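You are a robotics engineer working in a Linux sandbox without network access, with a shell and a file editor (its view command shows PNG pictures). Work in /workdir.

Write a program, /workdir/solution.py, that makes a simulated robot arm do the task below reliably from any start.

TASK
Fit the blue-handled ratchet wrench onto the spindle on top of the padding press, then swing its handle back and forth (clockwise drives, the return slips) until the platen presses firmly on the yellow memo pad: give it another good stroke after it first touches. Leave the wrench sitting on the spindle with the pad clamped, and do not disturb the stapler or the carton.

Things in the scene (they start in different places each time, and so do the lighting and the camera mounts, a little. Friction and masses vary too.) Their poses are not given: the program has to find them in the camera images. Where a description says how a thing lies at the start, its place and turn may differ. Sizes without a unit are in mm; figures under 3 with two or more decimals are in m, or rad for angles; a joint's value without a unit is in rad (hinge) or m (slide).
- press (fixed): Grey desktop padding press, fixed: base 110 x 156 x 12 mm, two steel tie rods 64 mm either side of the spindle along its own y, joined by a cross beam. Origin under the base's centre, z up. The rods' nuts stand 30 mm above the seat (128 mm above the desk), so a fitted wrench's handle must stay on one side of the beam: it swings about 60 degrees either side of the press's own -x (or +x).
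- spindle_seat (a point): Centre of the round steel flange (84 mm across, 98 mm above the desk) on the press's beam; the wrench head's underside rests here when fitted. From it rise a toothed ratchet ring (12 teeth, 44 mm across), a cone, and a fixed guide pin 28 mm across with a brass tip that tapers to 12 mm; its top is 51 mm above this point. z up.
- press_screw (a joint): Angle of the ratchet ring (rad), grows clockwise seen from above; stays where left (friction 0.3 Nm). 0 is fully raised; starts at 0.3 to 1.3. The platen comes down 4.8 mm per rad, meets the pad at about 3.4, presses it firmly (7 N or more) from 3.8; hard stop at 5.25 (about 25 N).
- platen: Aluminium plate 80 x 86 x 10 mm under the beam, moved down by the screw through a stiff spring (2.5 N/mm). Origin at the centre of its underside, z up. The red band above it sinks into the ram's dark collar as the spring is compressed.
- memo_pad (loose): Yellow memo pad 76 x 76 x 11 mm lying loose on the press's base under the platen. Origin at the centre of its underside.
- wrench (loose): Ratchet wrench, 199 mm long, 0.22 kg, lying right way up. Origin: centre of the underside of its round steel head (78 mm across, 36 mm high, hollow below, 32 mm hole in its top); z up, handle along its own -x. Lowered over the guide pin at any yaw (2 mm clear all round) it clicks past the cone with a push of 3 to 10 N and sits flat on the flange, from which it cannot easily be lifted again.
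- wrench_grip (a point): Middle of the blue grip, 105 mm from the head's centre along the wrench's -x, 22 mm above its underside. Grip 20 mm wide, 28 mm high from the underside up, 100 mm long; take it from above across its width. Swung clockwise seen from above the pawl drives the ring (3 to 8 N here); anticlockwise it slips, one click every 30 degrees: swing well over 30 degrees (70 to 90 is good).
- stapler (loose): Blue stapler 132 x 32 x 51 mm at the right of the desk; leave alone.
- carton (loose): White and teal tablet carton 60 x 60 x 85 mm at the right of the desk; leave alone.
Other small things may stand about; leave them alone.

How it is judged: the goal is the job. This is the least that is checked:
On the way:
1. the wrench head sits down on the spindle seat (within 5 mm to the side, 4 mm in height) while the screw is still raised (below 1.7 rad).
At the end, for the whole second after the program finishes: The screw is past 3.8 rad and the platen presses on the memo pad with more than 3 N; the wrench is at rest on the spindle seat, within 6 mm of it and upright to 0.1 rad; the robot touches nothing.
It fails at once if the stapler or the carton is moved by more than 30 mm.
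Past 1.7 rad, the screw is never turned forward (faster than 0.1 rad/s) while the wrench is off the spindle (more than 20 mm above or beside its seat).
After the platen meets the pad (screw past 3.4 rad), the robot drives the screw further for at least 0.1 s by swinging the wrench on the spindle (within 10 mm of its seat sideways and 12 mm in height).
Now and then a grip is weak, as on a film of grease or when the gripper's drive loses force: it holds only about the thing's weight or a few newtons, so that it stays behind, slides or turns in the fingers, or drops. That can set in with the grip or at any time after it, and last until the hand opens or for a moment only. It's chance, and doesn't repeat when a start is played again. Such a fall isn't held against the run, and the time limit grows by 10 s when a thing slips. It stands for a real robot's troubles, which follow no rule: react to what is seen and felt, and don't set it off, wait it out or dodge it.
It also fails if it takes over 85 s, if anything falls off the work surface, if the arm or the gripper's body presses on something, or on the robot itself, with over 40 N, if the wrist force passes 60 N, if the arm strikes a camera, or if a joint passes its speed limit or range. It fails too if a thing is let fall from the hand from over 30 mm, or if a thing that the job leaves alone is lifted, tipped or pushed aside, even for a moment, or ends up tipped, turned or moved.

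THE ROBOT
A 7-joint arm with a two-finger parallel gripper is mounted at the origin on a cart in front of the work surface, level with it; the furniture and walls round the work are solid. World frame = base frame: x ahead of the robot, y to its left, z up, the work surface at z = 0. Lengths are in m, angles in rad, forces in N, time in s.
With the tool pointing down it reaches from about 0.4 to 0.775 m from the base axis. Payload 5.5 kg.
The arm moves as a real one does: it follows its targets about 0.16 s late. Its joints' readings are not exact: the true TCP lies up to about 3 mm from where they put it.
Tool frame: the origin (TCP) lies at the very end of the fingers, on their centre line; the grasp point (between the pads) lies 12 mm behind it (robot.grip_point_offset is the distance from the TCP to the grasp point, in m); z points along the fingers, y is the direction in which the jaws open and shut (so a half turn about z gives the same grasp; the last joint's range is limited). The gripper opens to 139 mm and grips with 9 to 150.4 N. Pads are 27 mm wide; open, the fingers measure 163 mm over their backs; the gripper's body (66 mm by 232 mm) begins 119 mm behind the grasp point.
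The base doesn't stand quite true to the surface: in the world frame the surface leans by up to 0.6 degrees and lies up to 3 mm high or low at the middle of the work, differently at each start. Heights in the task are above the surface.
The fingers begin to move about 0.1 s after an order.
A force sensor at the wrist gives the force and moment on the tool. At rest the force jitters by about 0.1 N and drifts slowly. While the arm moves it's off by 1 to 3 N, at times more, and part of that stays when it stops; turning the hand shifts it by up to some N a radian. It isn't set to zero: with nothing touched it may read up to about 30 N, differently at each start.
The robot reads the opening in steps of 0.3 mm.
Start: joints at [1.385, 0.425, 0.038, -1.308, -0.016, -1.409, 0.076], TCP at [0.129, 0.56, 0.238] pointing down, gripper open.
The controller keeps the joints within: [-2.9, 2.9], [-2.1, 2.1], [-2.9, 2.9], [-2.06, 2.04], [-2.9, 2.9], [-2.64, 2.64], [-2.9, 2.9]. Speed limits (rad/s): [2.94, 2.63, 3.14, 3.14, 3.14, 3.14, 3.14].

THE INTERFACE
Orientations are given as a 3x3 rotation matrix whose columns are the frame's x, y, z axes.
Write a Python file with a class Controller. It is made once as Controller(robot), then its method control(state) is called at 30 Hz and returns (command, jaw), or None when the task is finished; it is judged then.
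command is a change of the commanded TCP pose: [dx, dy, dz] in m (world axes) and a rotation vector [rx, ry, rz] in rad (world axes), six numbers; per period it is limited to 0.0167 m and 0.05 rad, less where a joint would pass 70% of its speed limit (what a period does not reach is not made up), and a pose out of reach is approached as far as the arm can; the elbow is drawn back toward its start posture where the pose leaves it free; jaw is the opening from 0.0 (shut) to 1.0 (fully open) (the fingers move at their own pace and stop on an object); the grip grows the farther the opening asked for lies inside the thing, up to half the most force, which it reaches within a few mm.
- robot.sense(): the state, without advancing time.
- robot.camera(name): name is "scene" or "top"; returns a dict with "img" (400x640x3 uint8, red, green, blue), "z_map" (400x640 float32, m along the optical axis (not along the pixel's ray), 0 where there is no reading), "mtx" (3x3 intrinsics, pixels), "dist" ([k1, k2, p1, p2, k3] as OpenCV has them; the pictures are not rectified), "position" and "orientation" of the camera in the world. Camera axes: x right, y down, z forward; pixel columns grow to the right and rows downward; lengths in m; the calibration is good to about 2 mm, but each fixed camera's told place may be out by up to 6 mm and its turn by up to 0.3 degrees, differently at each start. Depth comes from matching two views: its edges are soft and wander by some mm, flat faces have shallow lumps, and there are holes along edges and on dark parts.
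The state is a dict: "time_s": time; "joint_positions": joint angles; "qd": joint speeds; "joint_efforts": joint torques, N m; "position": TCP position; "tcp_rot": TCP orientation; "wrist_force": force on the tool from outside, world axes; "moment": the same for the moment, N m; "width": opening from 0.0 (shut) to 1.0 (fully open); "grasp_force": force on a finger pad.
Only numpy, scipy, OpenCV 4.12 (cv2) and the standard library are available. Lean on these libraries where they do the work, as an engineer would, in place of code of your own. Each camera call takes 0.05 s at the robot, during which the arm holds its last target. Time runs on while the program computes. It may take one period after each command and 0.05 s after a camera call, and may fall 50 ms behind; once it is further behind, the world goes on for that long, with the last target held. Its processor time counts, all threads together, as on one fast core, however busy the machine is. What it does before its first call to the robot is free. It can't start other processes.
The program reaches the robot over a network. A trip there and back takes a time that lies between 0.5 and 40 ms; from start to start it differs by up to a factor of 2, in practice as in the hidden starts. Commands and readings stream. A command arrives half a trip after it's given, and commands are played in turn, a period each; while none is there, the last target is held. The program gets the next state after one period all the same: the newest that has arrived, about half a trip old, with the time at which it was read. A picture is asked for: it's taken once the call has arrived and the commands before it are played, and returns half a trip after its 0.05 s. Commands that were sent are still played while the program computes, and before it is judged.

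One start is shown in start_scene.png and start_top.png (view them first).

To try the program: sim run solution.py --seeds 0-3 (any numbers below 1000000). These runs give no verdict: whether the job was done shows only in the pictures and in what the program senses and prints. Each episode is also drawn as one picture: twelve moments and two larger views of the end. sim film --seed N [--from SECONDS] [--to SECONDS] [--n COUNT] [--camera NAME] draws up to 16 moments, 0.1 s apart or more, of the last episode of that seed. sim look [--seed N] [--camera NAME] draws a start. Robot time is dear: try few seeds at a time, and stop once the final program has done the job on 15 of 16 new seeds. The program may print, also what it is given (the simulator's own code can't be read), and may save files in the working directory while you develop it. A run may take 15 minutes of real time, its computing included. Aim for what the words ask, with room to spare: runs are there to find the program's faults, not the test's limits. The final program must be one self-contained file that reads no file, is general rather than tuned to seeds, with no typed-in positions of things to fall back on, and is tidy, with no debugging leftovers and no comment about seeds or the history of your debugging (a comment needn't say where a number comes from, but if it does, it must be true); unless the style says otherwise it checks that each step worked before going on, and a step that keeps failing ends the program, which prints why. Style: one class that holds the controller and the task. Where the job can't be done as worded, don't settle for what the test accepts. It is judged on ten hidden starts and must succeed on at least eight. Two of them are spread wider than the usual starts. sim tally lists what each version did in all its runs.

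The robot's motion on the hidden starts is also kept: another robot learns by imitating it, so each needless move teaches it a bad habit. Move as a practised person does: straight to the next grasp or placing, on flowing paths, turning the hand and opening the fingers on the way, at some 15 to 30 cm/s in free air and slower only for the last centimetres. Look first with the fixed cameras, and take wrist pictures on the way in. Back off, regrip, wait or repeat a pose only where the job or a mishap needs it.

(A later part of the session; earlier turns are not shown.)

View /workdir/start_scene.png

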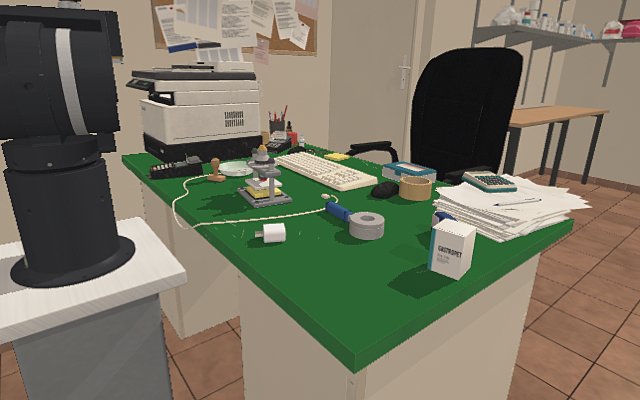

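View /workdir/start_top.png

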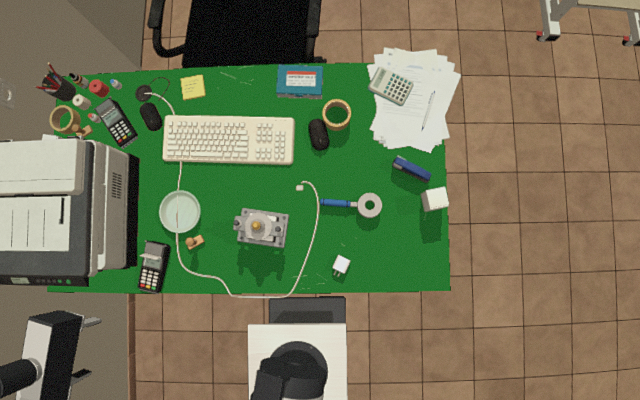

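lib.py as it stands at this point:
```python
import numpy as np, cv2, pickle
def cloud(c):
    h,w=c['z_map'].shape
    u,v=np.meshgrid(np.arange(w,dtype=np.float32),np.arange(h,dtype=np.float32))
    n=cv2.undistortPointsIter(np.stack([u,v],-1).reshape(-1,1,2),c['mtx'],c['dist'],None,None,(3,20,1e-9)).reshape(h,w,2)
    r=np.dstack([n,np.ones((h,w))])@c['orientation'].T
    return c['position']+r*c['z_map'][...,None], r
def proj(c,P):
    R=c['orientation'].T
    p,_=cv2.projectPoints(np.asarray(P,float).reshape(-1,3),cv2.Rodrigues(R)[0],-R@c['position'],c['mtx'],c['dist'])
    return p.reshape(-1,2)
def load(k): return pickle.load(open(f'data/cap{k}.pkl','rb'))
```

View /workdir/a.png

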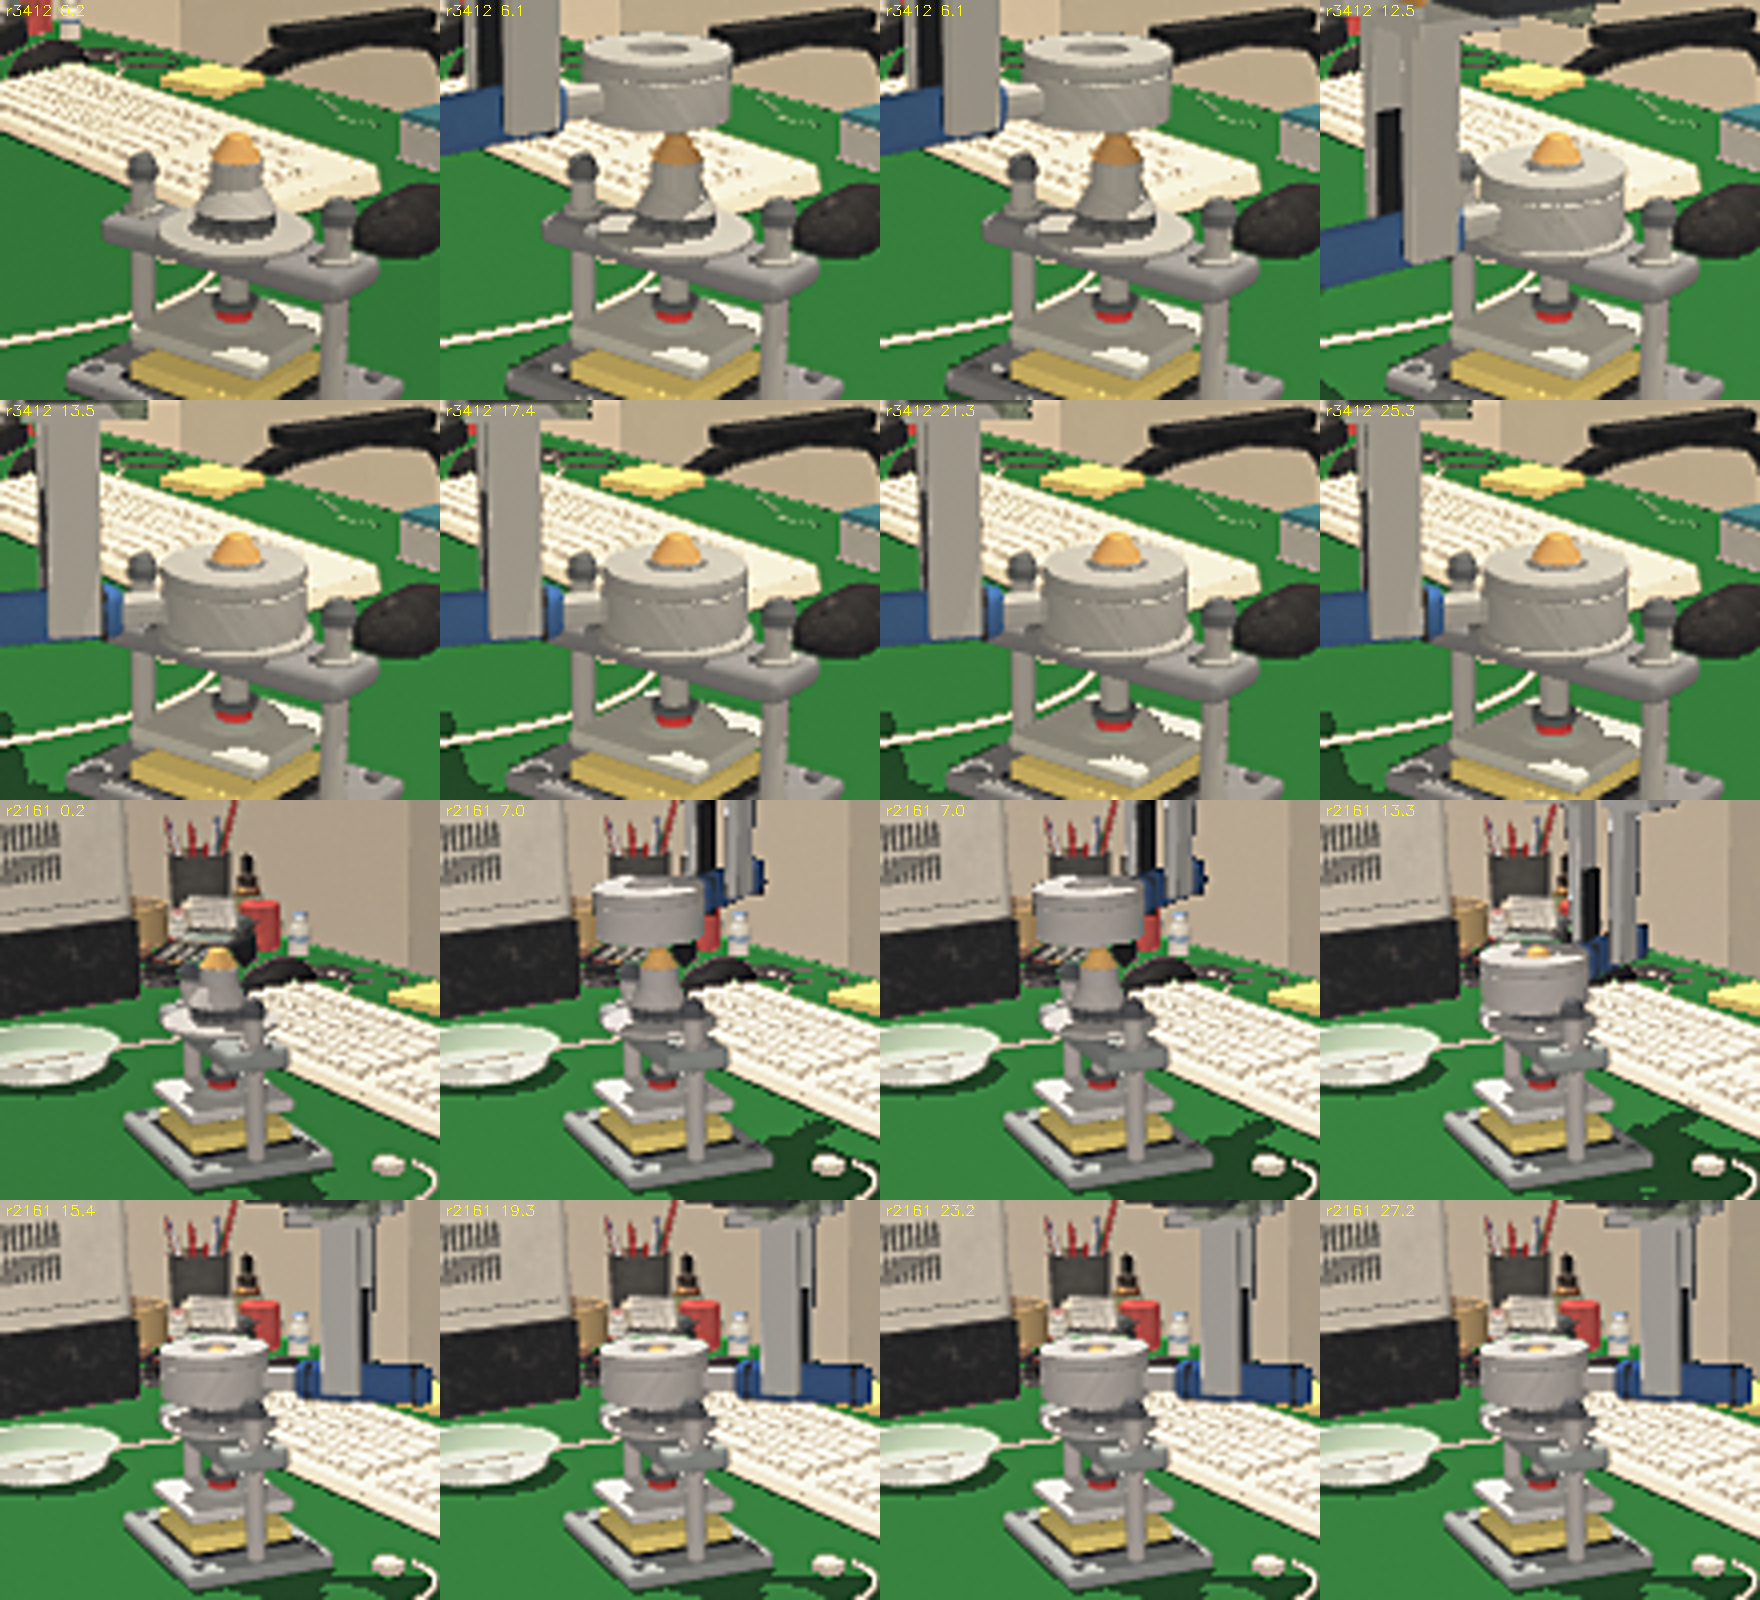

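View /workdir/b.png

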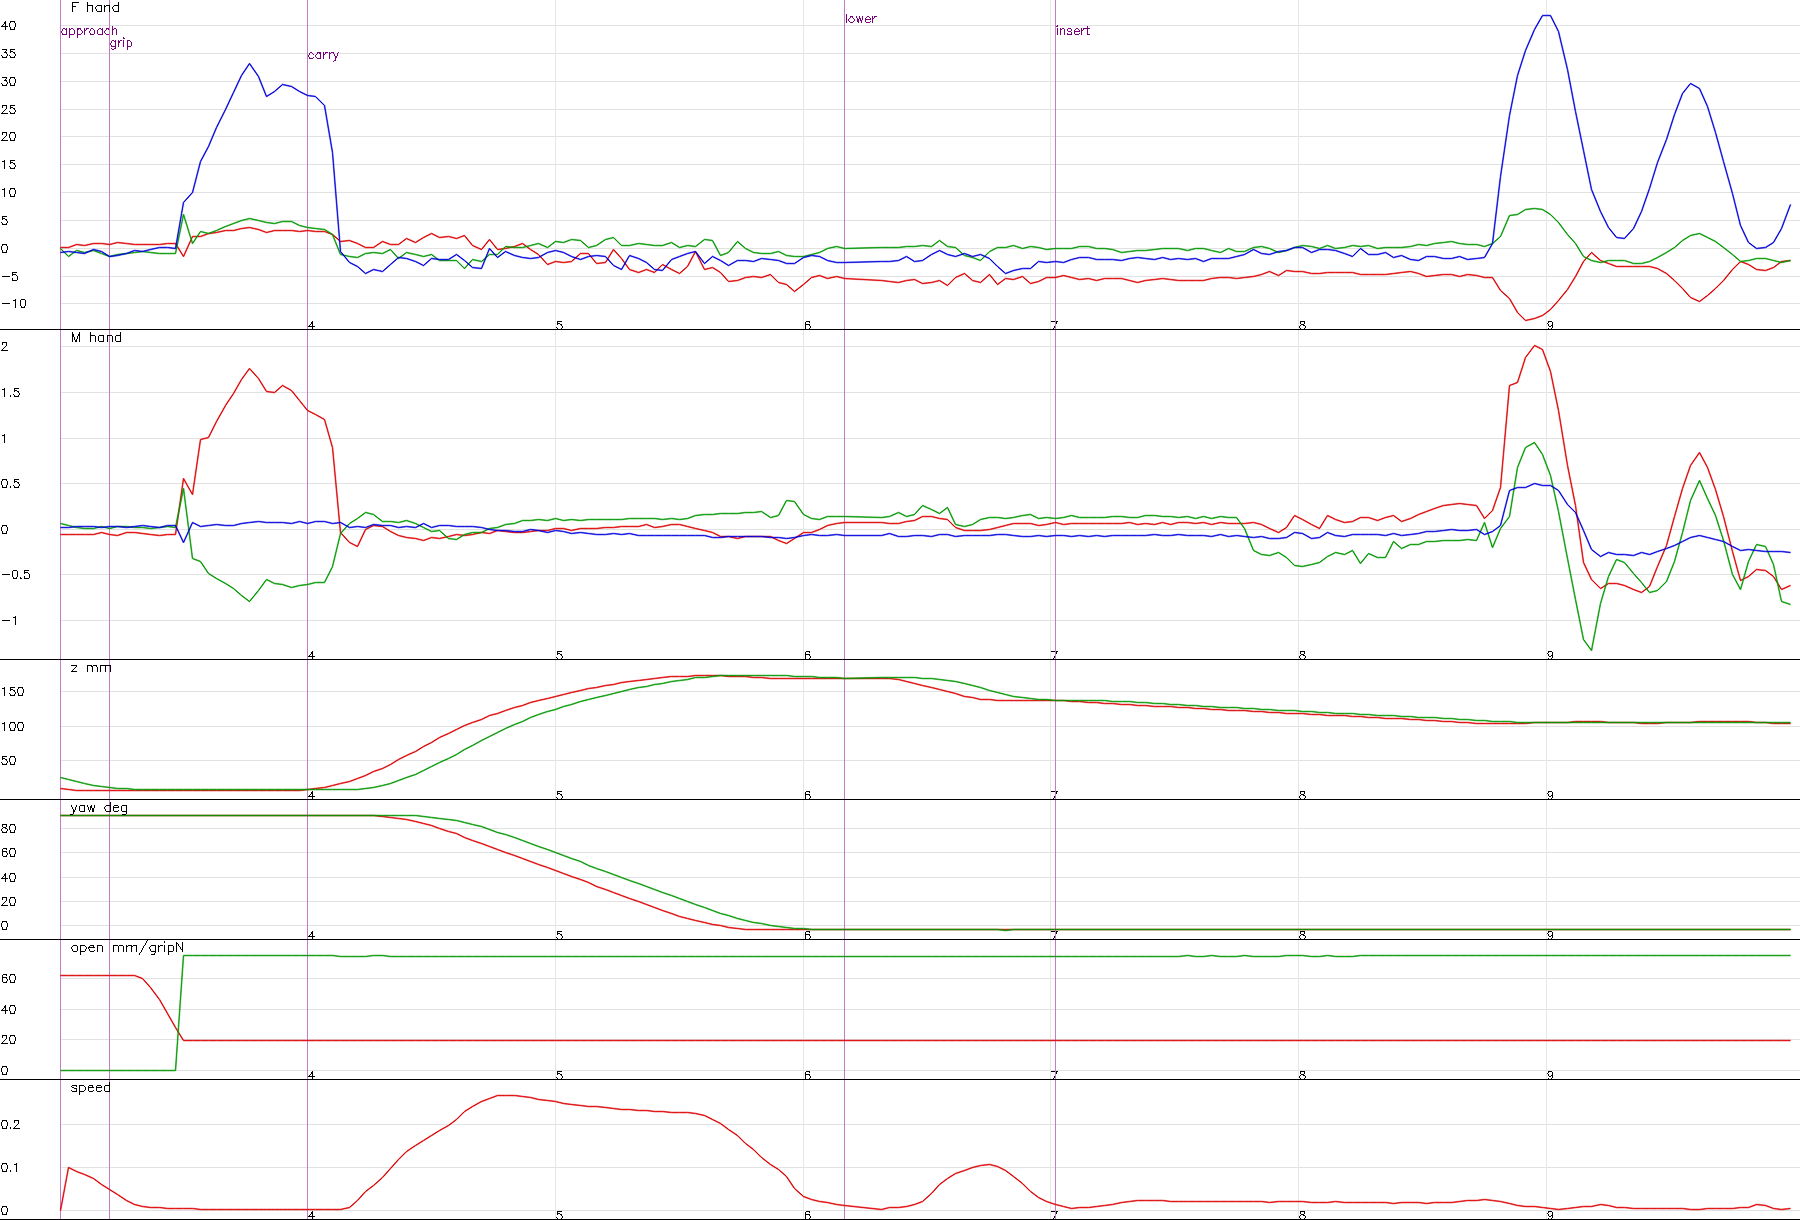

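```bash
cd /workdir; cat > an.py <<'E'
from lib import *
import sys
np.set_printoptions(precision=2,suppress=True,linewidth=220,floatmode='fixed')
fn,t0,t1,st,tr=sys.argv[1],float(sys.argv[2]),float(sys.argv[3]),int(sys.argv[4]),float(sys.argv[5])
d=pickle.load(open(f'data/{fn}.pkl','rb')); L=d['log']; ref=min(L,key=lambda l:abs(l['time_s']-tr))
ah=-1 if abs(d['vars']['middle'])<1.5 else 1
for l in [l for l in L if t0<=l['time_s']<=t1][::st]:
    y=l['hy']; R=np.array([[np.cos(y),np.sin(y),0],[-np.sin(y),np.cos(y),0],[0,0,1]])
    F=R@(l['wrist_force']-ref['wrist_force']); M=R@(l['moment']-ref['moment'])
    Mh=M-np.cross([ah*.09,0,-float(sys.argv[6]) if len(sys.argv)>6 else -.25],F)
    print(f"{l['time_s']:.2f} {l['phase'][-12:]} yaw {np.degrees(y):.1f} z {l['tcp'][2]*1e3:.1f}",'dxy',R@(l['tcp']-ref['tcp'])*1e3,'cmd-tcp',R@(l['cmd']-l['tcp'])*1e3,'F',F,'M',M,'Mhead',Mh,'tilt',R[:2,:2]@l['tcp_rot'][:2,2]*1e3,round(l['grasp_force']))
E
python3 an.py r3412 3.1 4.3 2 3.3; echo; python3 an.py r3412 7.6 9.2 2 7.2; echo;  python3 an.py r2161 8.3 10.2 2 7.9; echo; python3 an.py r3412 17.2 21.4 2 7.2
```

```text
3.10 approach yaw 91.3 z 16.7 dxy [-0.75 -0.41  8.42] cmd-tcp [ 0.70  0.51 -9.66] F [-0.18 -0.09 -0.48] M [-0.02 -0.01 -0.00] Mhead [ 0.00 -0.10  0.00] tilt [3.53 8.19] 0
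3.17 approach yaw 91.4 z 12.2 dxy [-0.30 -0.22  4.00] cmd-tcp [ 0.25  0.31 -5.23] F [ 0.17 -0.15 -0.17] M [ 0.00  0.00 -0.01] Mhead [0.04 0.03 0.00] tilt [3.55 8.79] 0
3.23 grip yaw 91.4 z 9.4 dxy [-0.13  0.03  1.21] cmd-tcp [ 0.08  0.06 -2.44] F [ 0.22 -0.44 -0.84] M [-0.03  0.01 -0.00] Mhead [ 0.08 -0.01  0.04] tilt [3.38 9.53] 0
3.30 grip yaw 91.4 z 8.2 dxy [0.00 0.00 0.00] cmd-tcp [-0.04  0.09 -1.23] F [0.00 0.00 0.00] M [0.00 0.00 0.00] Mhead [0.00 0.00 0.00] tilt [3.44 9.51] 0
3.37 grip yaw 91.4 z 7.9 dxy [ 0.16 -0.24 -0.30] cmd-tcp [-0.20  0.34 -0.93] F [-0.04  0.02  0.31] M [-0.03 -0.01 -0.00] Mhead [-0.03  0.00 -0.00] tilt [3.82 8.87] 0
3.43 grip yaw 91.4 z 7.8 dxy [ 0.33 -0.36 -0.46] cmd-tcp [-0.37  0.45 -0.77] F [ 0.02 -0.13  0.61] M [-0.02  0.01  0.01] Mhead [0.01 0.07 0.02] tilt [4.18 8.58] 0
3.50 grip yaw 91.4 z 7.6 dxy [ 0.47 -0.28 -0.62] cmd-tcp [-0.51  0.38 -0.61] F [-2.21  6.81  8.74] M [ 0.59  0.42 -0.17] Mhead [-1.11  0.65 -0.79] tilt [4.50 8.73] 75
3.57 grip yaw 91.4 z 7.6 dxy [ 0.46 -0.39 -0.63] cmd-tcp [-0.50  0.48 -0.61] F [ 1.44  3.71 16.05] M [ 1.02 -0.38  0.00] Mhead [ 0.10  1.42 -0.33] tilt [4.51 8.65] 75
3.63 grip yaw 91.4 z 7.6 dxy [ 0.45 -0.46 -0.64] cmd-tcp [-0.50  0.56 -0.59] F [ 2.04  3.99 22.21] M [ 1.22 -0.56  0.02] Mhead [ 0.22  1.95 -0.33] tilt [4.45 8.64] 75
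3.70 grip yaw 91.4 z 7.6 dxy [ 0.43 -0.54 -0.64] cmd-tcp [-0.47  0.63 -0.59] F [ 2.44  5.21 28.46] M [ 1.52 -0.67  0.01] Mhead [ 0.22  2.50 -0.46] tilt [4.37 8.64] 75
3.77 grip yaw 91.4 z 7.6 dxy [ 0.42 -0.58 -0.66] cmd-tcp [-0.46  0.67 -0.57] F [ 3.00  6.16 33.71] M [ 1.80 -0.82  0.04] Mhead [ 0.26  2.97 -0.51] tilt [4.29 8.70] 75
3.83 grip yaw 91.4 z 7.6 dxy [ 0.39 -0.63 -0.66] cmd-tcp [-0.44  0.73 -0.57] F [ 2.15  5.29 27.77] M [ 1.55 -0.58  0.05] Mhead [ 0.22  2.46 -0.43] tilt [4.19 8.68] 75
3.90 grip yaw 91.4 z 7.6 dxy [ 0.38 -0.67 -0.66] cmd-tcp [-0.42  0.76 -0.57] F [ 2.43  5.59 29.93] M [ 1.62 -0.63  0.04] Mhead [ 0.22  2.67 -0.46] tilt [4.16 8.71] 75
3.97 grip yaw 91.4 z 7.6 dxy [ 0.40 -0.67 -0.66] cmd-tcp [-0.45  0.76 -0.57] F [ 2.34  4.82 28.57] M [ 1.45 -0.64  0.05] Mhead [ 0.25  2.51 -0.38] tilt [4.18 8.73] 75
4.03 carry yaw 91.4 z 7.6 dxy [ 0.38 -0.66 -0.66] cmd-tcp [-0.43  0.75  1.20] F [ 2.19  4.31 27.68] M [ 1.29 -0.61  0.06] Mhead [ 0.22  2.43 -0.33] tilt [4.15 8.80] 75
4.10 carry yaw 91.4 z 7.6 dxy [ 0.39 -0.64 -0.63] cmd-tcp [-0.46  0.74  5.45] F [ 1.72  3.30 17.63] M [ 0.93 -0.43  0.03] Mhead [ 0.11  1.59 -0.26] tilt [4.15 8.81] 75
4.17 carry yaw 91.4 z 7.8 dxy [ 0.38 -0.65 -0.40] cmd-tcp [-0.63  0.80 12.25] F [ 0.59 -0.69 -2.08] M [-0.11  0.04 -0.01] Mhead [ 0.06 -0.00  0.05] tilt [4.08 8.60] 75
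4.23 carry yaw 91.4 z 9.3 dxy [-0.08  0.92  1.05] cmd-tcp [-0.89 -0.58 19.40] F [-0.63 -0.11 -3.98] M [ 0.03  0.16 -0.01] Mhead [ 0.06 -0.36  0.00] tilt [ 3.22 11.69] 75
4.30 carry yaw 91.4 z 13.5 dxy [-0.27  2.17  5.25] cmd-tcp [-2.70 -1.31 25.47] F [ 0.51 -0.27 -3.67] M [0.06 0.06 0.01] Mhead [ 0.13 -0.14  0.03] tilt [ 2.95 14.56] 75

7.62 insert yaw -3.6 z 129.1 dxy [-0.20 -0.05 -8.20] cmd-tcp [-0.09 -0.00 -3.74] F [-0.11 -0.05 -0.37] M [ 0.01  0.01 -0.00] Mhead [ 0.02 -0.05  0.00] tilt [-10.27   2.39] 75
7.68 insert yaw -3.6 z 127.8 dxy [-0.20 -0.05 -9.50] cmd-tcp [-0.09  0.00 -3.77] F [ 0.38 -0.69  0.26] M [0.01 0.01 0.01] Mhead [0.19 0.12 0.07] tilt [-10.21   2.40] 75
7.75 insert yaw -3.6 z 126.5 dxy [ -0.18  -0.05 -10.79] cmd-tcp [-0.11  0.00 -3.79] F [ 0.20 -0.61  0.66] M [-0.01 -0.00 -0.00] Mhead [0.15 0.11 0.05] tilt [-10.13   2.39] 75
7.82 insert yaw -3.6 z 125.2 dxy [ -0.02  -0.07 -12.08] cmd-tcp [-0.27  0.02 -3.73] F [0.72 0.13 1.83] M [ 0.01 -0.36 -0.02] Mhead [-0.02 -0.02 -0.03] tilt [-9.80  2.32] 75
7.88 insert yaw -3.6 z 124.0 dxy [  0.22  -0.16 -13.30] cmd-tcp [-0.51  0.11 -3.76] F [ 1.48 -0.05  1.02] M [-0.06 -0.41 -0.04] Mhead [-0.04  0.05 -0.03] tilt [-9.33  2.16] 75
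7.95 insert yaw -3.6 z 122.7 dxy [  0.17  -0.16 -14.58] cmd-tcp [-0.46  0.12 -3.68] F [ 1.77 -0.34  1.71] M [-0.05 -0.44 -0.03] Mhead [0.04 0.16 0.00] tilt [-9.44  2.12] 75
8.02 insert yaw -3.6 z 121.4 dxy [  0.16  -0.09 -15.86] cmd-tcp [-0.46  0.04 -3.55] F [1.47 0.52 2.11] M [ 0.04 -0.53  0.02] Mhead [-0.09  0.02 -0.03] tilt [-9.46  2.27] 75
8.08 insert yaw -3.6 z 120.2 dxy [  0.11  -0.08 -17.09] cmd-tcp [-0.40  0.04 -3.51] F [ 1.25 -0.06  1.87] M [-0.06 -0.49 -0.03] Mhead [-0.04 -0.01 -0.02] tilt [-9.58  2.25] 75
8.15 insert yaw -3.6 z 119.0 dxy [ -0.03  -0.03 -18.32] cmd-tcp [-0.26 -0.02 -3.47] F [ 1.43 -0.08  1.67] M [ 0.04 -0.38  0.00] Mhead [0.06 0.13 0.01] tilt [-9.85  2.37] 75
8.22 insert yaw -3.6 z 117.7 dxy [ -0.15  -0.04 -19.54] cmd-tcp [-0.14 -0.01 -3.53] F [1.28 0.56 0.62] M [ 0.02 -0.36  0.01] Mhead [-0.12  0.02 -0.04] tilt [-10.02   2.39] 75
8.28 insert yaw -3.6 z 116.6 dxy [ -0.08  -0.03 -20.67] cmd-tcp [-0.21 -0.02 -3.61] F [0.91 0.48 0.92] M [ 0.06 -0.40  0.01] Mhead [-0.06 -0.09 -0.04] tilt [-9.80  2.41] 75
8.35 insert yaw -3.6 z 115.5 dxy [ -0.05  -0.01 -21.81] cmd-tcp [-0.24 -0.04 -3.72] F [1.05 0.24 1.28] M [ 0.07 -0.43  0.00] Mhead [ 0.01 -0.06 -0.02] tilt [-9.63  2.41] 75
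8.42 insert yaw -3.6 z 114.4 dxy [ -0.06   0.00 -22.93] cmd-tcp [-0.23 -0.05 -3.90] F [1.33 0.20 0.84] M [ 0.02 -0.34  0.00] Mhead [-0.03  0.07 -0.01] tilt [-9.49  2.41] 75
8.48 insert yaw -3.6 z 113.2 dxy [ -0.03   0.01 -24.04] cmd-tcp [-0.27 -0.06 -4.13] F [ 1.26  0.63 -0.07] M [ 0.10 -0.29  0.02] Mhead [-0.06  0.01 -0.04] tilt [-9.17  2.41] 75
8.55 insert yaw -3.6 z 112.2 dxy [  0.04   0.03 -25.12] cmd-tcp [-0.34 -0.08 -4.36] F [0.78 0.93 0.50] M [ 0.17 -0.26  0.05] Mhead [-0.06 -0.02 -0.04] tilt [-8.78  2.44] 75
8.62 insert yaw -3.6 z 111.0 dxy [  0.11   0.05 -26.31] cmd-tcp [-0.40 -0.10 -4.50] F [0.95 1.25 0.18] M [ 0.21 -0.25  0.07] Mhead [-0.10  0.00 -0.05] tilt [-8.54  2.43] 75
8.68 insert yaw -3.6 z 109.6 dxy [  0.07   0.02 -27.71] cmd-tcp [-0.36 -0.07 -4.42] F [1.01 0.80 0.12] M [ 0.20 -0.24  0.05] Mhead [ 0.00  0.02 -0.02] tilt [-8.76  2.40] 75
8.75 insert yaw -3.6 z 108.0 dxy [ -0.08   0.02 -29.24] cmd-tcp [-0.22 -0.07 -4.22] F [0.52 0.28 0.37] M [ 0.05 -0.06  0.01] Mhead [-0.02  0.11 -0.02] tilt [-9.34  2.40] 75
8.82 insert yaw -3.6 z 106.7 dxy [ -0.07  -0.14 -30.63] cmd-tcp [-0.31  0.17 -3.29] F [-1.96  2.08 14.93] M [ 0.40 -0.12  0.10] Mhead [-0.12  0.73 -0.08] tilt [-9.58  2.21] 75
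8.88 insert yaw -3.6 z 105.8 dxy [  0.01  -0.05 -31.47] cmd-tcp [-0.95  0.74 -1.79] F [-5.84  6.05 33.02] M [1.55 0.55 0.53] Mhead [ 0.04  2.06 -0.02] tilt [-9.77  2.46] 75
8.95 insert yaw -3.5 z 105.3 dxy [ -0.14  -0.08 -32.01] cmd-tcp [-1.67  1.59 -0.58] F [-6.92  7.25 41.38] M [1.96 0.82 0.57] Mhead [ 0.15  2.81 -0.08] tilt [-10.25   2.33] 75
9.02 insert yaw -3.5 z 104.9 dxy [ -0.23  -0.06 -32.34] cmd-tcp [-2.28  2.31  0.41] F [-5.36  6.07 43.92] M [1.67 0.46 0.55] Mhead [0.15 3.08 0.00] tilt [-10.51   1.87] 75
9.08 insert yaw -3.6 z 105.1 dxy [ -0.24   0.01 -32.23] cmd-tcp [-2.57  2.57  0.97] F [-1.63  2.57 34.19] M [ 0.63 -0.45  0.34] Mhead [-0.01  2.22  0.11] tilt [-9.76  1.01] 75
9.15 insert yaw -3.6 z 105.4 dxy [ -0.19   0.32 -31.90] cmd-tcp [-2.52  2.21  1.27] F [ 3.41 -1.38 19.56] M [-0.43 -1.33  0.05] Mhead [-0.09  1.28  0.18] tilt [-8.27  0.25] 75

8.32 insert yaw 25.2 z 132.0 dxy [ 0.45 -0.09 -5.63] cmd-tcp [-0.45 -0.14 -4.61] F [ 0.25  0.30 -0.16] M [0.01 0.04 0.00] Mhead [-0.07  0.12  0.03] tilt [7.02 8.57] 75
8.39 insert yaw 25.2 z 131.0 dxy [ 0.57 -0.09 -6.61] cmd-tcp [-0.56 -0.15 -4.96] F [ 0.63  0.11 -0.34] M [0.01 0.03 0.01] Mhead [-0.01  0.22  0.02] tilt [7.56 8.51] 75
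8.46 insert yaw 25.2 z 129.9 dxy [ 0.66 -0.08 -7.67] cmd-tcp [-0.66 -0.16 -5.23] F [ 0.94 -0.34 -0.05] M [0.01 0.02 0.01] Mhead [ 0.09  0.26 -0.02] tilt [7.97 8.44] 75
8.53 insert yaw 25.2 z 128.5 dxy [ 0.64 -0.10 -9.07] cmd-tcp [-0.64 -0.14 -5.17] F [ 0.66 -0.29  0.06] M [-0.00  0.02 -0.01] Mhead [ 0.07  0.18 -0.04] tilt [7.86 8.43] 75
8.59 insert yaw 25.2 z 126.9 dxy [  0.53  -0.08 -10.72] cmd-tcp [-0.52 -0.16 -4.86] F [ 0.26 -0.06 -0.55] M [0.01 0.20 0.02] Mhead [0.02 0.31 0.01] tilt [7.35 8.53] 75
8.66 insert yaw 25.2 z 125.2 dxy [  0.14  -0.09 -12.41] cmd-tcp [-0.13 -0.14 -4.45] F [-0.41 -0.04  1.09] M [-0.05  0.48  0.03] Mhead [-0.04  0.28  0.03] tilt [6.26 8.58] 75
8.72 insert yaw 25.2 z 123.8 dxy [  0.21  -0.48 -13.86] cmd-tcp [-0.19  0.17 -4.19] F [ 0.70 -2.26  1.83] M [-0.58  0.39  0.22] Mhead [-0.01  0.40  0.02] tilt [6.25 7.94] 75
8.79 insert yaw 25.2 z 122.5 dxy [  0.44  -0.87 -15.08] cmd-tcp [-0.33  0.38 -3.89] F [ 1.24 -2.86  5.37] M [-0.79  0.32  0.29] Mhead [-0.08  0.14  0.03] tilt [6.69 7.40] 75
8.86 insert yaw 25.2 z 121.4 dxy [  0.63  -1.04 -16.21] cmd-tcp [-0.43  0.28 -3.67] F [ 0.94 -3.09  6.03] M [-0.92  0.39  0.32] Mhead [-0.15  0.09  0.04] tilt [7.09 7.25] 75
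8.93 insert yaw 25.2 z 120.5 dxy [  0.60  -1.11 -17.14] cmd-tcp [-0.31  0.18 -2.98] F [ 1.00 -2.22 12.65] M [-0.78  1.04  0.26] Mhead [-0.23  0.15  0.06] tilt [6.88 7.29] 75
8.99 insert yaw 25.2 z 119.8 dxy [  0.61  -1.20 -17.80] cmd-tcp [-0.32  0.24 -2.17] F [-0.04 -1.14 15.15] M [-0.52  1.39  0.14] Mhead [-0.24  0.01  0.04] tilt [6.78 7.38] 75
9.06 insert yaw 25.2 z 119.3 dxy [  0.64  -1.20 -18.35] cmd-tcp [-0.35  0.24 -1.51] F [ 0.01 -1.15 14.91] M [-0.44  1.45  0.13] Mhead [-0.16  0.11  0.03] tilt [6.72 7.65] 75
9.12 insert yaw 25.2 z 118.9 dxy [  0.64  -1.23 -18.66] cmd-tcp [-0.34  0.27 -1.09] F [ 0.07 -0.95 14.93] M [-0.41  1.46  0.11] Mhead [-0.17  0.13  0.02] tilt [6.58 7.79] 75
9.19 insert yaw 25.2 z 118.8 dxy [  0.62  -1.26 -18.85] cmd-tcp [-0.33  0.30 -0.74] F [ 0.19 -0.70 15.64] M [-0.38  1.51  0.08] Mhead [-0.21  0.15  0.02] tilt [6.36 7.83] 75
9.26 insert yaw 25.2 z 118.6 dxy [  0.63  -1.27 -18.98] cmd-tcp [-0.33  0.31 -0.36] F [-0.10 -0.50 16.58] M [-0.35  1.66  0.09] Mhead [-0.22  0.14  0.05] tilt [6.14 7.84] 75
9.32 insert yaw 25.2 z 118.5 dxy [  0.62  -1.28 -19.14] cmd-tcp [-0.33  0.32 -0.04] F [ 0.04 -0.79 15.72] M [-0.39  1.54  0.10] Mhead [-0.19  0.13  0.03] tilt [5.90 7.89] 75
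9.39 insert yaw 25.2 z 118.3 dxy [  0.63  -1.27 -19.29] cmd-tcp [-0.33  0.32  0.39] F [-0.67 -0.63 16.74] M [-0.37  1.77  0.08] Mhead [-0.22  0.09  0.02] tilt [5.66 7.93] 75
9.46 insert yaw 25.2 z 118.2 dxy [  0.63  -1.31 -19.40] cmd-tcp [-0.34  0.35  0.73] F [-0.60 -0.77 15.68] M [-0.38  1.68  0.08] Mhead [-0.19  0.12  0.01] tilt [5.50 7.98] 75
9.53 insert yaw 25.2 z 118.1 dxy [  0.67  -1.33 -19.48] cmd-tcp [-0.41  0.35  1.04] F [-1.97 -0.63 16.15] M [-0.34  2.01  0.06] Mhead [-0.18  0.06  0.00] tilt [5.39 7.98] 75
9.59 insert yaw 25.2 z 118.2 dxy [  0.69  -1.34 -19.44] cmd-tcp [-0.55  0.32  1.21] F [-2.67 -0.58 15.53] M [-0.32  2.18  0.06] Mhead [-0.17  0.11  0.00] tilt [5.38 7.98] 75
9.66 insert yaw 25.2 z 118.3 dxy [  0.71  -1.32 -19.27] cmd-tcp [-0.66  0.27  1.15] F [-1.91 -0.73 14.56] M [-0.33  1.95  0.07] Mhead [-0.14  0.16  0.01] tilt [5.46 8.05] 75
9.72 insert yaw 25.2 z 118.5 dxy [  0.69  -1.31 -19.11] cmd-tcp [-0.69  0.23  0.98] F [-1.73 -0.80 13.19] M [-0.33  1.75  0.10] Mhead [-0.13  0.13  0.03] tilt [5.58 8.10] 75
9.79 insert yaw 25.2 z 118.6 dxy [  0.71  -1.30 -18.96] cmd-tcp [-0.73  0.21  0.72] F [-1.21 -0.70 12.53] M [-0.32  1.52  0.10] Mhead [-0.15  0.09  0.03] tilt [5.78 8.17] 75
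9.86 insert yaw 25.2 z 118.7 dxy [  0.69  -1.27 -18.88] cmd-tcp [-0.71  0.19  0.46] F [-0.31 -0.69 11.85] M [-0.34  1.26  0.10] Mhead [-0.17  0.11  0.03] tilt [5.84 8.24] 75
9.93 insert yaw 25.2 z 118.8 dxy [  0.67  -1.24 -18.85] cmd-tcp [-0.69  0.15  0.23] F [ 0.43 -0.82 11.74] M [-0.37  1.01  0.11] Mhead [-0.17  0.06  0.04] tilt [5.84 8.28] 75
9.99 insert yaw 25.2 z 118.7 dxy [  0.61  -1.23 -18.90] cmd-tcp [-0.60  0.13  0.11] F [ 1.59 -0.77 12.18] M [-0.38  0.74  0.15] Mhead [-0.19  0.04  0.08] tilt [5.70 8.33] 75
10.06 insert yaw 25.2 z 118.7 dxy [  0.59  -1.19 -18.94] cmd-tcp [-0.42  0.02  0.04] F [ 2.66 -1.02 12.72] M [-0.44  0.49  0.15] Mhead [-0.18  0.01  0.06] tilt [5.59 8.31] 75
10.12 insert yaw 25.2 z 118.5 dxy [  0.58  -1.18 -19.06] cmd-tcp [-0.29 -0.06  0.10] F [ 2.10 -1.00 13.34] M [-0.39  0.71  0.13] Mhead [-0.14  0.03  0.04] tilt [5.51 8.32] 75
10.19 insert yaw 25.2 z 118.5 dxy [  0.60  -1.23 -19.12] cmd-tcp [-0.25 -0.05  0.17] F [ 1.44 -0.75 13.90] M [-0.35  0.92  0.12] Mhead [-0.17  0.03  0.06] tilt [5.43 8.31] 75

17.22 swing2 yaw -22.9 z 107.0 dxy [ -6.52  34.02 -30.30] cmd-tcp [ 2.14  8.54 -1.02] F [ 3.80 -7.38 -4.81] M [-1.83 -0.83 -0.40] Mhead [ 0.01 -0.32  0.27] tilt [-12.46  -3.28] 75
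17.28 swing2 yaw -24.8 z 106.6 dxy [ -7.61  36.72 -30.68] cmd-tcp [ 1.81  5.68 -0.64] F [ 3.50 -7.79 -1.55] M [-1.73 -0.86 -0.34] Mhead [ 0.22 -0.13  0.36] tilt [-12.60  -4.11] 75
17.35 swing2 yaw -26.2 z 106.2 dxy [ -8.48  38.55 -31.09] cmd-tcp [ 1.68  3.70 -0.23] F [ 2.27 -6.68 -0.05] M [-1.50 -0.85 -0.30] Mhead [ 0.17 -0.29  0.30] tilt [-12.98  -4.41] 75
17.42 swing2 yaw -26.9 z 106.1 dxy [ -8.87  39.45 -31.23] cmd-tcp [ 1.53  2.71 -0.08] F [ 0.01 -5.26  5.88] M [-1.20 -0.38 -0.12] Mhead [0.12 0.15 0.35] tilt [-13.03  -4.63] 75
17.54 swing3 yaw -27.5 z 106.0 dxy [ -9.27  40.12 -31.30] cmd-tcp [1.45 0.12 0.42] F [-1.18 -3.20  8.95] M [-0.82 -0.17  0.05] Mhead [-0.02  0.34  0.34] tilt [-13.07  -4.10] 75
17.61 swing3 yaw -27.5 z 105.9 dxy [ -9.27  40.37 -31.36] cmd-tcp [ 1.32 -2.17  1.22] F [-2.15 -5.60 11.71] M [-1.40 -0.02 -0.19] Mhead [0.00 0.49 0.32] tilt [-13.19  -3.88] 75
17.68 swing3 yaw -27.1 z 105.9 dxy [ -8.96  40.10 -31.42] cmd-tcp [ 0.91 -6.41  2.27] F [-7.48 -5.09 12.12] M [-1.23  1.37 -0.52] Mhead [ 0.04  0.59 -0.06] tilt [-13.59  -3.43] 75
17.74 swing3 yaw -26.2 z 106.0 dxy [ -8.41  38.77 -31.28] cmd-tcp [  0.88 -10.36   2.63] F [-5.97 -3.75  5.73] M [-1.34  0.88 -0.51] Mhead [-0.40 -0.10 -0.17] tilt [-13.95  -3.31] 75
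17.81 swing3 yaw -24.5 z 106.4 dxy [ -7.39  36.27 -30.92] cmd-tcp [  1.15 -13.13   2.29] F [-2.24 -4.63 -1.74] M [-1.46  0.44 -0.53] Mhead [-0.30 -0.28 -0.11] tilt [-13.85  -2.96] 75
17.88 swing3 yaw -22.1 z 106.9 dxy [ -6.16  32.68 -30.38] cmd-tcp [  1.52 -14.63   1.72] F [-0.74 -2.87 -3.42] M [-1.12  0.57 -0.40] Mhead [-0.40  0.08 -0.15] tilt [-13.67  -1.99] 75
17.94 swing3 yaw -19.3 z 107.3 dxy [ -4.90  28.46 -29.95] cmd-tcp [  1.80 -15.53   1.07] F [ 0.17 -0.52 -6.80] M [-0.66  0.68 -0.26] Mhead [-0.53  0.11 -0.21] tilt [-13.50  -0.57] 75
18.01 swing3 yaw -16.3 z 107.6 dxy [ -3.62  23.80 -29.73] cmd-tcp [  1.85 -16.04   0.54] F [-0.84 -0.69 -7.92] M [-0.39  0.71 -0.17] Mhead [-0.21 -0.21 -0.11] tilt [-13.23   0.77] 75
18.07 swing3 yaw -13.2 z 107.5 dxy [ -2.60  18.72 -29.75] cmd-tcp [  1.94 -16.15   0.29] F [ 0.57  0.41 -6.32] M [-0.43  0.69 -0.16] Mhead [-0.54  0.26 -0.20] tilt [-13.23   1.65] 75
18.14 swing3 yaw -10.0 z 107.4 dxy [ -1.82  13.42 -29.93] cmd-tcp [  2.03 -16.12   0.24] F [ 0.60 -0.88 -6.30] M [-0.53  0.56 -0.19] Mhead [-0.31  0.14 -0.11] tilt [-13.28   2.35] 75
18.21 swing3 yaw -6.8 z 107.0 dxy [ -1.66   8.16 -30.32] cmd-tcp [  2.44 -16.16   0.60] F [ 0.97 -0.77 -4.18] M [-0.48  0.29 -0.18] Mhead [-0.29  0.16 -0.11] tilt [-13.68   3.16] 75
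18.27 swing3 yaw -3.6 z 106.8 dxy [ -1.55   2.95 -30.52] cmd-tcp [  2.60 -16.26   0.80] F [ 1.15 -1.01 -3.43] M [-0.54  0.28 -0.20] Mhead [-0.29  0.26 -0.11] tilt [-13.27   3.93] 75
18.34 swing3 yaw -0.5 z 107.0 dxy [ -1.20  -2.49 -30.26] cmd-tcp [  2.25 -16.19   0.40] F [ 1.75 -2.11 -5.55] M [-0.76  0.51 -0.27] Mhead [-0.23  0.45 -0.08] tilt [-11.68   4.16] 75
18.41 swing3 yaw 2.7 z 107.3 dxy [ -1.48  -7.88 -30.01] cmd-tcp [  2.28 -16.30  -0.16] F [ 1.96 -4.39 -7.47] M [-0.96  0.74 -0.34] Mhead [0.14 0.55 0.05] tilt [-10.92   4.46] 75
18.48 swing3 yaw 5.9 z 107.3 dxy [ -2.06 -13.31 -29.99] cmd-tcp [  2.23 -16.34  -0.46] F [ 0.32 -4.82 -6.52] M [-1.33  0.84 -0.51] Mhead [-0.12  0.33 -0.07] tilt [-10.45   4.69] 75
18.54 swing3 yaw 9.1 z 107.2 dxy [ -2.59 -18.85 -30.09] cmd-tcp [  1.86 -16.25  -0.64] F [ 1.94 -4.43 -5.89] M [-0.99  0.30 -0.40] Mhead [0.12 0.25 0.00] tilt [-9.41  4.79] 75
18.61 swing3 yaw 12.4 z 107.0 dxy [ -3.49 -23.76 -30.32] cmd-tcp [  1.47 -16.57  -0.48] F [ 2.63 -0.62  0.73] M [-0.21 -0.35 -0.03] Mhead [-0.06  0.37  0.02] tilt [-8.77  5.93] 75
18.68 swing3 yaw 15.7 z 106.8 dxy [ -4.48 -28.91 -30.44] cmd-tcp [  0.91 -16.52  -0.36] F [ 2.82 -1.83  0.11] M [ 0.12 -0.44  0.06] Mhead [0.57 0.27 0.22] tilt [-7.74  6.43] 75
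18.74 swing3 yaw 18.9 z 106.6 dxy [ -6.18 -33.67 -30.66] cmd-tcp [  0.76 -16.76  -0.14] F [1.78 0.10 0.89] M [ 0.38 -0.47  0.13] Mhead [0.36 0.06 0.12] tilt [-7.42  7.44] 75
18.81 swing3 yaw 22.1 z 106.4 dxy [ -8.22 -38.32 -30.84] cmd-tcp [  0.67 -17.02   0.04] F [ 2.95  0.81 -0.90] M [ 0.57 -0.33  0.21] Mhead [0.37 0.33 0.14] tilt [-7.16  8.38] 75
18.88 swing3 yaw 25.4 z 106.3 dxy [-10.59 -42.80 -31.01] cmd-tcp [  0.65 -17.30   0.21] F [ 3.64  1.43 -1.19] M [ 0.69 -0.36  0.23] Mhead [0.33 0.44 0.10] tilt [-6.95  9.34] 75
18.94 swing3 yaw 28.6 z 106.2 dxy [-13.04 -47.19 -31.06] cmd-tcp [  0.47 -17.52   0.28] F [4.20 2.26 0.94] M [ 1.06 -0.48  0.29] Mhead [0.50 0.65 0.09] tilt [-6.40 10.18] 75
19.01 swing3 yaw 31.8 z 106.2 dxy [-15.67 -51.47 -31.08] cmd-tcp [  0.38 -17.54   0.35] F [4.72 3.84 1.25] M [ 1.32 -0.63  0.35] Mhead [0.36 0.66 0.01] tilt [-5.69 10.92] 75
19.07 swing3 yaw 35.1 z 106.2 dxy [-18.53 -55.54 -31.09] cmd-tcp [  0.24 -17.62   0.44] F [4.74 3.74 1.78] M [ 1.52 -0.79  0.42] Mhead [0.59 0.55 0.09] tilt [-4.99 11.64] 75
19.14 swing3 yaw 38.3 z 106.2 dxy [-21.54 -59.43 -31.10] cmd-tcp [  0.04 -17.04   0.55] F [5.59 4.10 1.93] M [ 1.66 -1.03  0.31] Mhead [ 0.64  0.54 -0.06] tilt [-4.21 12.34] 75
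19.21 swing3 yaw 41.5 z 106.2 dxy [-24.87 -63.16 -31.13] cmd-tcp [ -0.38 -14.65   0.62] F [5.61 3.35 0.34] M [ 1.59 -1.07  0.53] Mhead [0.75 0.36 0.23] tilt [-3.61 12.80] 75
19.27 swing3 yaw 44.4 z 106.0 dxy [-28.06 -66.43 -31.23] cmd-tcp [ -0.67 -11.47   0.83] F [7.64 2.97 2.41] M [ 1.82 -1.24  0.63] Mhead [1.08 0.89 0.36] tilt [-2.91 13.48] 75
19.34 swing4 yaw 46.7 z 105.9 dxy [-30.67 -68.84 -31.40] cmd-tcp [-0.74 -7.54  1.33] F [6.99 5.30 5.98] M [ 2.14 -1.54  0.70] Mhead [0.82 0.75 0.22] tilt [-2.25 14.36] 75
19.41 swing4 yaw 48.4 z 105.8 dxy [-32.50 -70.47 -31.49] cmd-tcp [-0.73 -3.08  1.71] F [6.51 3.59 4.85] M [ 1.98 -1.57  0.70] Mhead [1.08 0.50 0.37] tilt [-1.80 14.78] 75
19.48 swing4 yaw 49.1 z 105.8 dxy [-33.29 -71.16 -31.45] cmd-tcp [-0.49  1.10  1.94] F [5.27 3.83 4.34] M [ 1.86 -1.17  0.67] Mhead [0.91 0.53 0.32] tilt [-1.77 15.01] 75
19.54 swing4 yaw 49.1 z 105.9 dxy [-33.31 -71.08 -31.36] cmd-tcp [0.04 5.81 1.97] F [5.74 2.55 2.16] M [ 1.63 -1.35  0.63] Mhead [0.99 0.28 0.40] tilt [-2.41 14.96] 75
19.61 swing4 yaw 48.0 z 105.9 dxy [-32.20 -70.02 -31.35] cmd-tcp [0.77 9.58 2.09] F [4.68 1.56 3.69] M [ 1.25 -1.06  0.60] Mhead [0.86 0.44 0.46] tilt [-3.61 15.75] 75
19.68 swing4 yaw 46.0 z 106.0 dxy [-29.84 -67.87 -31.32] cmd-tcp [ 1.21 11.70  2.18] F [2.69 0.54 3.80] M [ 0.87 -0.83  0.44] Mhead [0.74 0.19 0.39] tilt [-4.65 16.04] 75
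19.74 swing4 yaw 43.4 z 106.2 dxy [-26.89 -65.02 -31.06] cmd-tcp [ 1.50 12.91  1.93] F [ 2.55 -1.68 -0.37] M [ 0.43 -0.28  0.23] Mhead [0.85 0.32 0.38] tilt [-5.81 15.16] 75
19.81 swing4 yaw 40.5 z 106.6 dxy [-23.64 -61.62 -30.70] cmd-tcp [ 1.71 13.46  1.51] F [ 3.19 -4.76 -2.76] M [-0.03 -0.01  0.06] Mhead [1.16 0.54 0.49] tilt [-6.84 13.92] 75
19.88 swing4 yaw 37.4 z 106.9 dxy [-20.33 -57.94 -30.36] cmd-tcp [ 1.80 13.84  1.06] F [ 2.97 -4.07 -4.59] M [-0.39  0.27 -0.07] Mhead [0.63 0.60 0.29] tilt [-7.56 12.61] 75
19.94 swing4 yaw 34.3 z 107.1 dxy [-17.28 -53.96 -30.21] cmd-tcp [ 2.01 14.02  0.67] F [ 1.85 -4.19 -6.58] M [-0.54  0.53 -0.14] Mhead [0.51 0.40 0.24] tilt [-8.43 11.63] 75
20.01 swing4 yaw 31.1 z 107.0 dxy [-14.40 -49.37 -30.30] cmd-tcp [ 2.11 13.85  0.56] F [ 1.67 -2.76 -5.73] M [-0.17  0.38 -0.02] Mhead [0.52 0.28 0.23] tilt [-9.24 11.56] 75
20.07 swing4 yaw 27.9 z 106.8 dxy [-11.59 -44.74 -30.47] cmd-tcp [ 2.03 13.87  0.66] F [ 1.22 -1.48 -4.47] M [-0.18  0.26 -0.02] Mhead [0.19 0.16 0.11] tilt [-9.89 11.22] 75
20.14 swing4 yaw 24.7 z 106.7 dxy [ -9.08 -40.15 -30.63] cmd-tcp [ 2.00 14.05  0.77] F [ 2.08 -1.76 -3.32] M [-0.18  0.19 -0.02] Mhead [0.26 0.41 0.14] tilt [-10.49  10.56] 75
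20.21 swing4 yaw 21.5 z 106.6 dxy [ -6.87 -35.41 -30.70] cmd-tcp [ 1.97 14.24  0.85] F [ 2.25 -0.51 -2.87] M [-0.16  0.14 -0.03] Mhead [-0.04  0.44  0.02] tilt [-11.01   9.81] 75
20.27 swing4 yaw 18.3 z 106.5 dxy [ -4.99 -30.47 -30.74] cmd-tcp [ 2.00 14.35  0.89] F [ 2.03 -0.42 -3.04] M [-0.03  0.28  0.03] Mhead [0.07 0.51 0.07] tilt [-11.56   9.12] 75
20.34 swing4 yaw 15.1 z 106.5 dxy [ -3.59 -25.31 -30.78] cmd-tcp [ 2.22 14.32  0.92] F [ 1.08 -1.27 -2.67] M [0.03 0.29 0.02] Mhead [0.34 0.32 0.14] tilt [-12.42   8.63] 75
20.41 swing4 yaw 11.9 z 106.5 dxy [ -2.33 -20.16 -30.76] cmd-tcp [ 2.30 14.39  0.91] F [ 0.22 -0.30 -3.21] M [0.04 0.29 0.02] Mhead [0.11 0.05 0.04] tilt [-12.89   7.88] 75
20.48 swing4 yaw 8.6 z 106.5 dxy [ -1.32 -14.96 -30.74] cmd-tcp [ 2.33 14.48  0.89] F [ 1.11 -1.31 -3.42] M [0.02 0.28 0.02] Mhead [0.35 0.25 0.14] tilt [-13.29   7.10] 75
20.54 swing4 yaw 5.4 z 106.6 dxy [ -0.60  -9.61 -30.72] cmd-tcp [ 2.36 14.47  0.87] F [ 1.32  1.41 -1.38] M [0.43 0.24 0.19] Mhead [0.08 0.44 0.06] tilt [-13.65   6.45] 75
20.61 swing4 yaw 2.2 z 106.6 dxy [ -0.12  -4.44 -30.67] cmd-tcp [ 2.31 14.65  0.79] F [-0.56 -4.05 -2.96] M [-0.08  0.36  0.25] Mhead [ 0.93 -0.05  0.61] tilt [-13.84   5.34] 75
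20.68 swing4 yaw -1.0 z 106.7 dxy [ -0.06   0.57 -30.62] cmd-tcp [ 2.40 15.02  0.74] F [-0.22 -2.62 -1.91] M [-0.23  0.26  0.14] Mhead [0.43 0.04 0.38] tilt [-14.16   4.10] 75
20.74 swing4 yaw -4.2 z 106.7 dxy [ -0.15   5.61 -30.57] cmd-tcp [ 2.31 15.33  0.67] F [ 0.18 -4.22 -3.02] M [-0.51  0.18  0.07] Mhead [ 0.55 -0.04  0.45] tilt [-14.11   2.93] 75
20.81 swing4 yaw -7.4 z 106.8 dxy [ -0.53  10.63 -30.52] cmd-tcp [ 2.23 15.58  0.55] F [ 0.29 -5.04 -3.35] M [-0.75  0.06 -0.01] Mhead [ 0.51 -0.17  0.44] tilt [-14.01   1.75] 75
20.88 swing4 yaw -10.7 z 106.9 dxy [ -1.16  15.64 -30.40] cmd-tcp [ 2.11 15.61  0.28] F [ 0.23 -7.52 -4.49] M [-1.02 -0.01 -0.09] Mhead [ 0.86 -0.36  0.59] tilt [-13.71   0.65] 75
20.94 swing4 yaw -13.9 z 107.2 dxy [ -2.09  20.60 -30.07] cmd-tcp [ 1.99 15.38 -0.38] F [ 1.49 -6.64 -6.87] M [-1.26  0.09 -0.16] Mhead [ 0.40 -0.15  0.44] tilt [-12.98  -0.28] 75
21.01 swing4 yaw -17.1 z 107.4 dxy [ -3.43  25.47 -29.92] cmd-tcp [ 1.98 14.28 -0.87] F [ 3.92 -5.09 -6.22] M [-1.36 -0.43 -0.21] Mhead [-0.09 -0.00  0.25] tilt [-12.25  -1.03] 75
21.07 swing4 yaw -20.2 z 107.1 dxy [ -5.07  30.09 -30.14] cmd-tcp [ 1.81 10.78 -0.94] F [ 2.88 -7.44 -4.98] M [-1.40 -0.61 -0.23] Mhead [ 0.46 -0.34  0.44] tilt [-11.94  -1.71] 75
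21.14 swing4 yaw -22.9 z 106.9 dxy [ -6.55  33.99 -30.43] cmd-tcp [ 1.68  8.02 -0.85] F [ 3.11 -6.74 -4.31] M [-1.63 -0.74 -0.35] Mhead [ 0.05 -0.35  0.26] tilt [-11.99  -2.59] 75
21.21 swing4 yaw -24.8 z 106.5 dxy [ -7.66  36.70 -30.80] cmd-tcp [ 1.38  5.13 -0.48] F [ 2.17 -6.77 -1.70] M [-1.57 -0.83 -0.30] Mhead [ 0.13 -0.44  0.31] tilt [-12.14  -3.41] 75
21.27 swing4 yaw -26.2 z 106.2 dxy [ -8.48  38.54 -31.11] cmd-tcp [ 1.23  3.13 -0.17] F [ 2.12 -5.33  0.18] M [-1.36 -0.87 -0.22] Mhead [-0.03 -0.32  0.26] tilt [-12.32  -3.70] 75
21.34 swing4 yaw -26.9 z 106.1 dxy [ -8.88  39.45 -31.22] cmd-tcp [ 1.09  2.12 -0.06] F [ 0.76 -4.43  4.75] M [-1.11 -0.53 -0.08] Mhead [-0.01  0.09  0.32] tilt [-12.29  -3.91] 75
```

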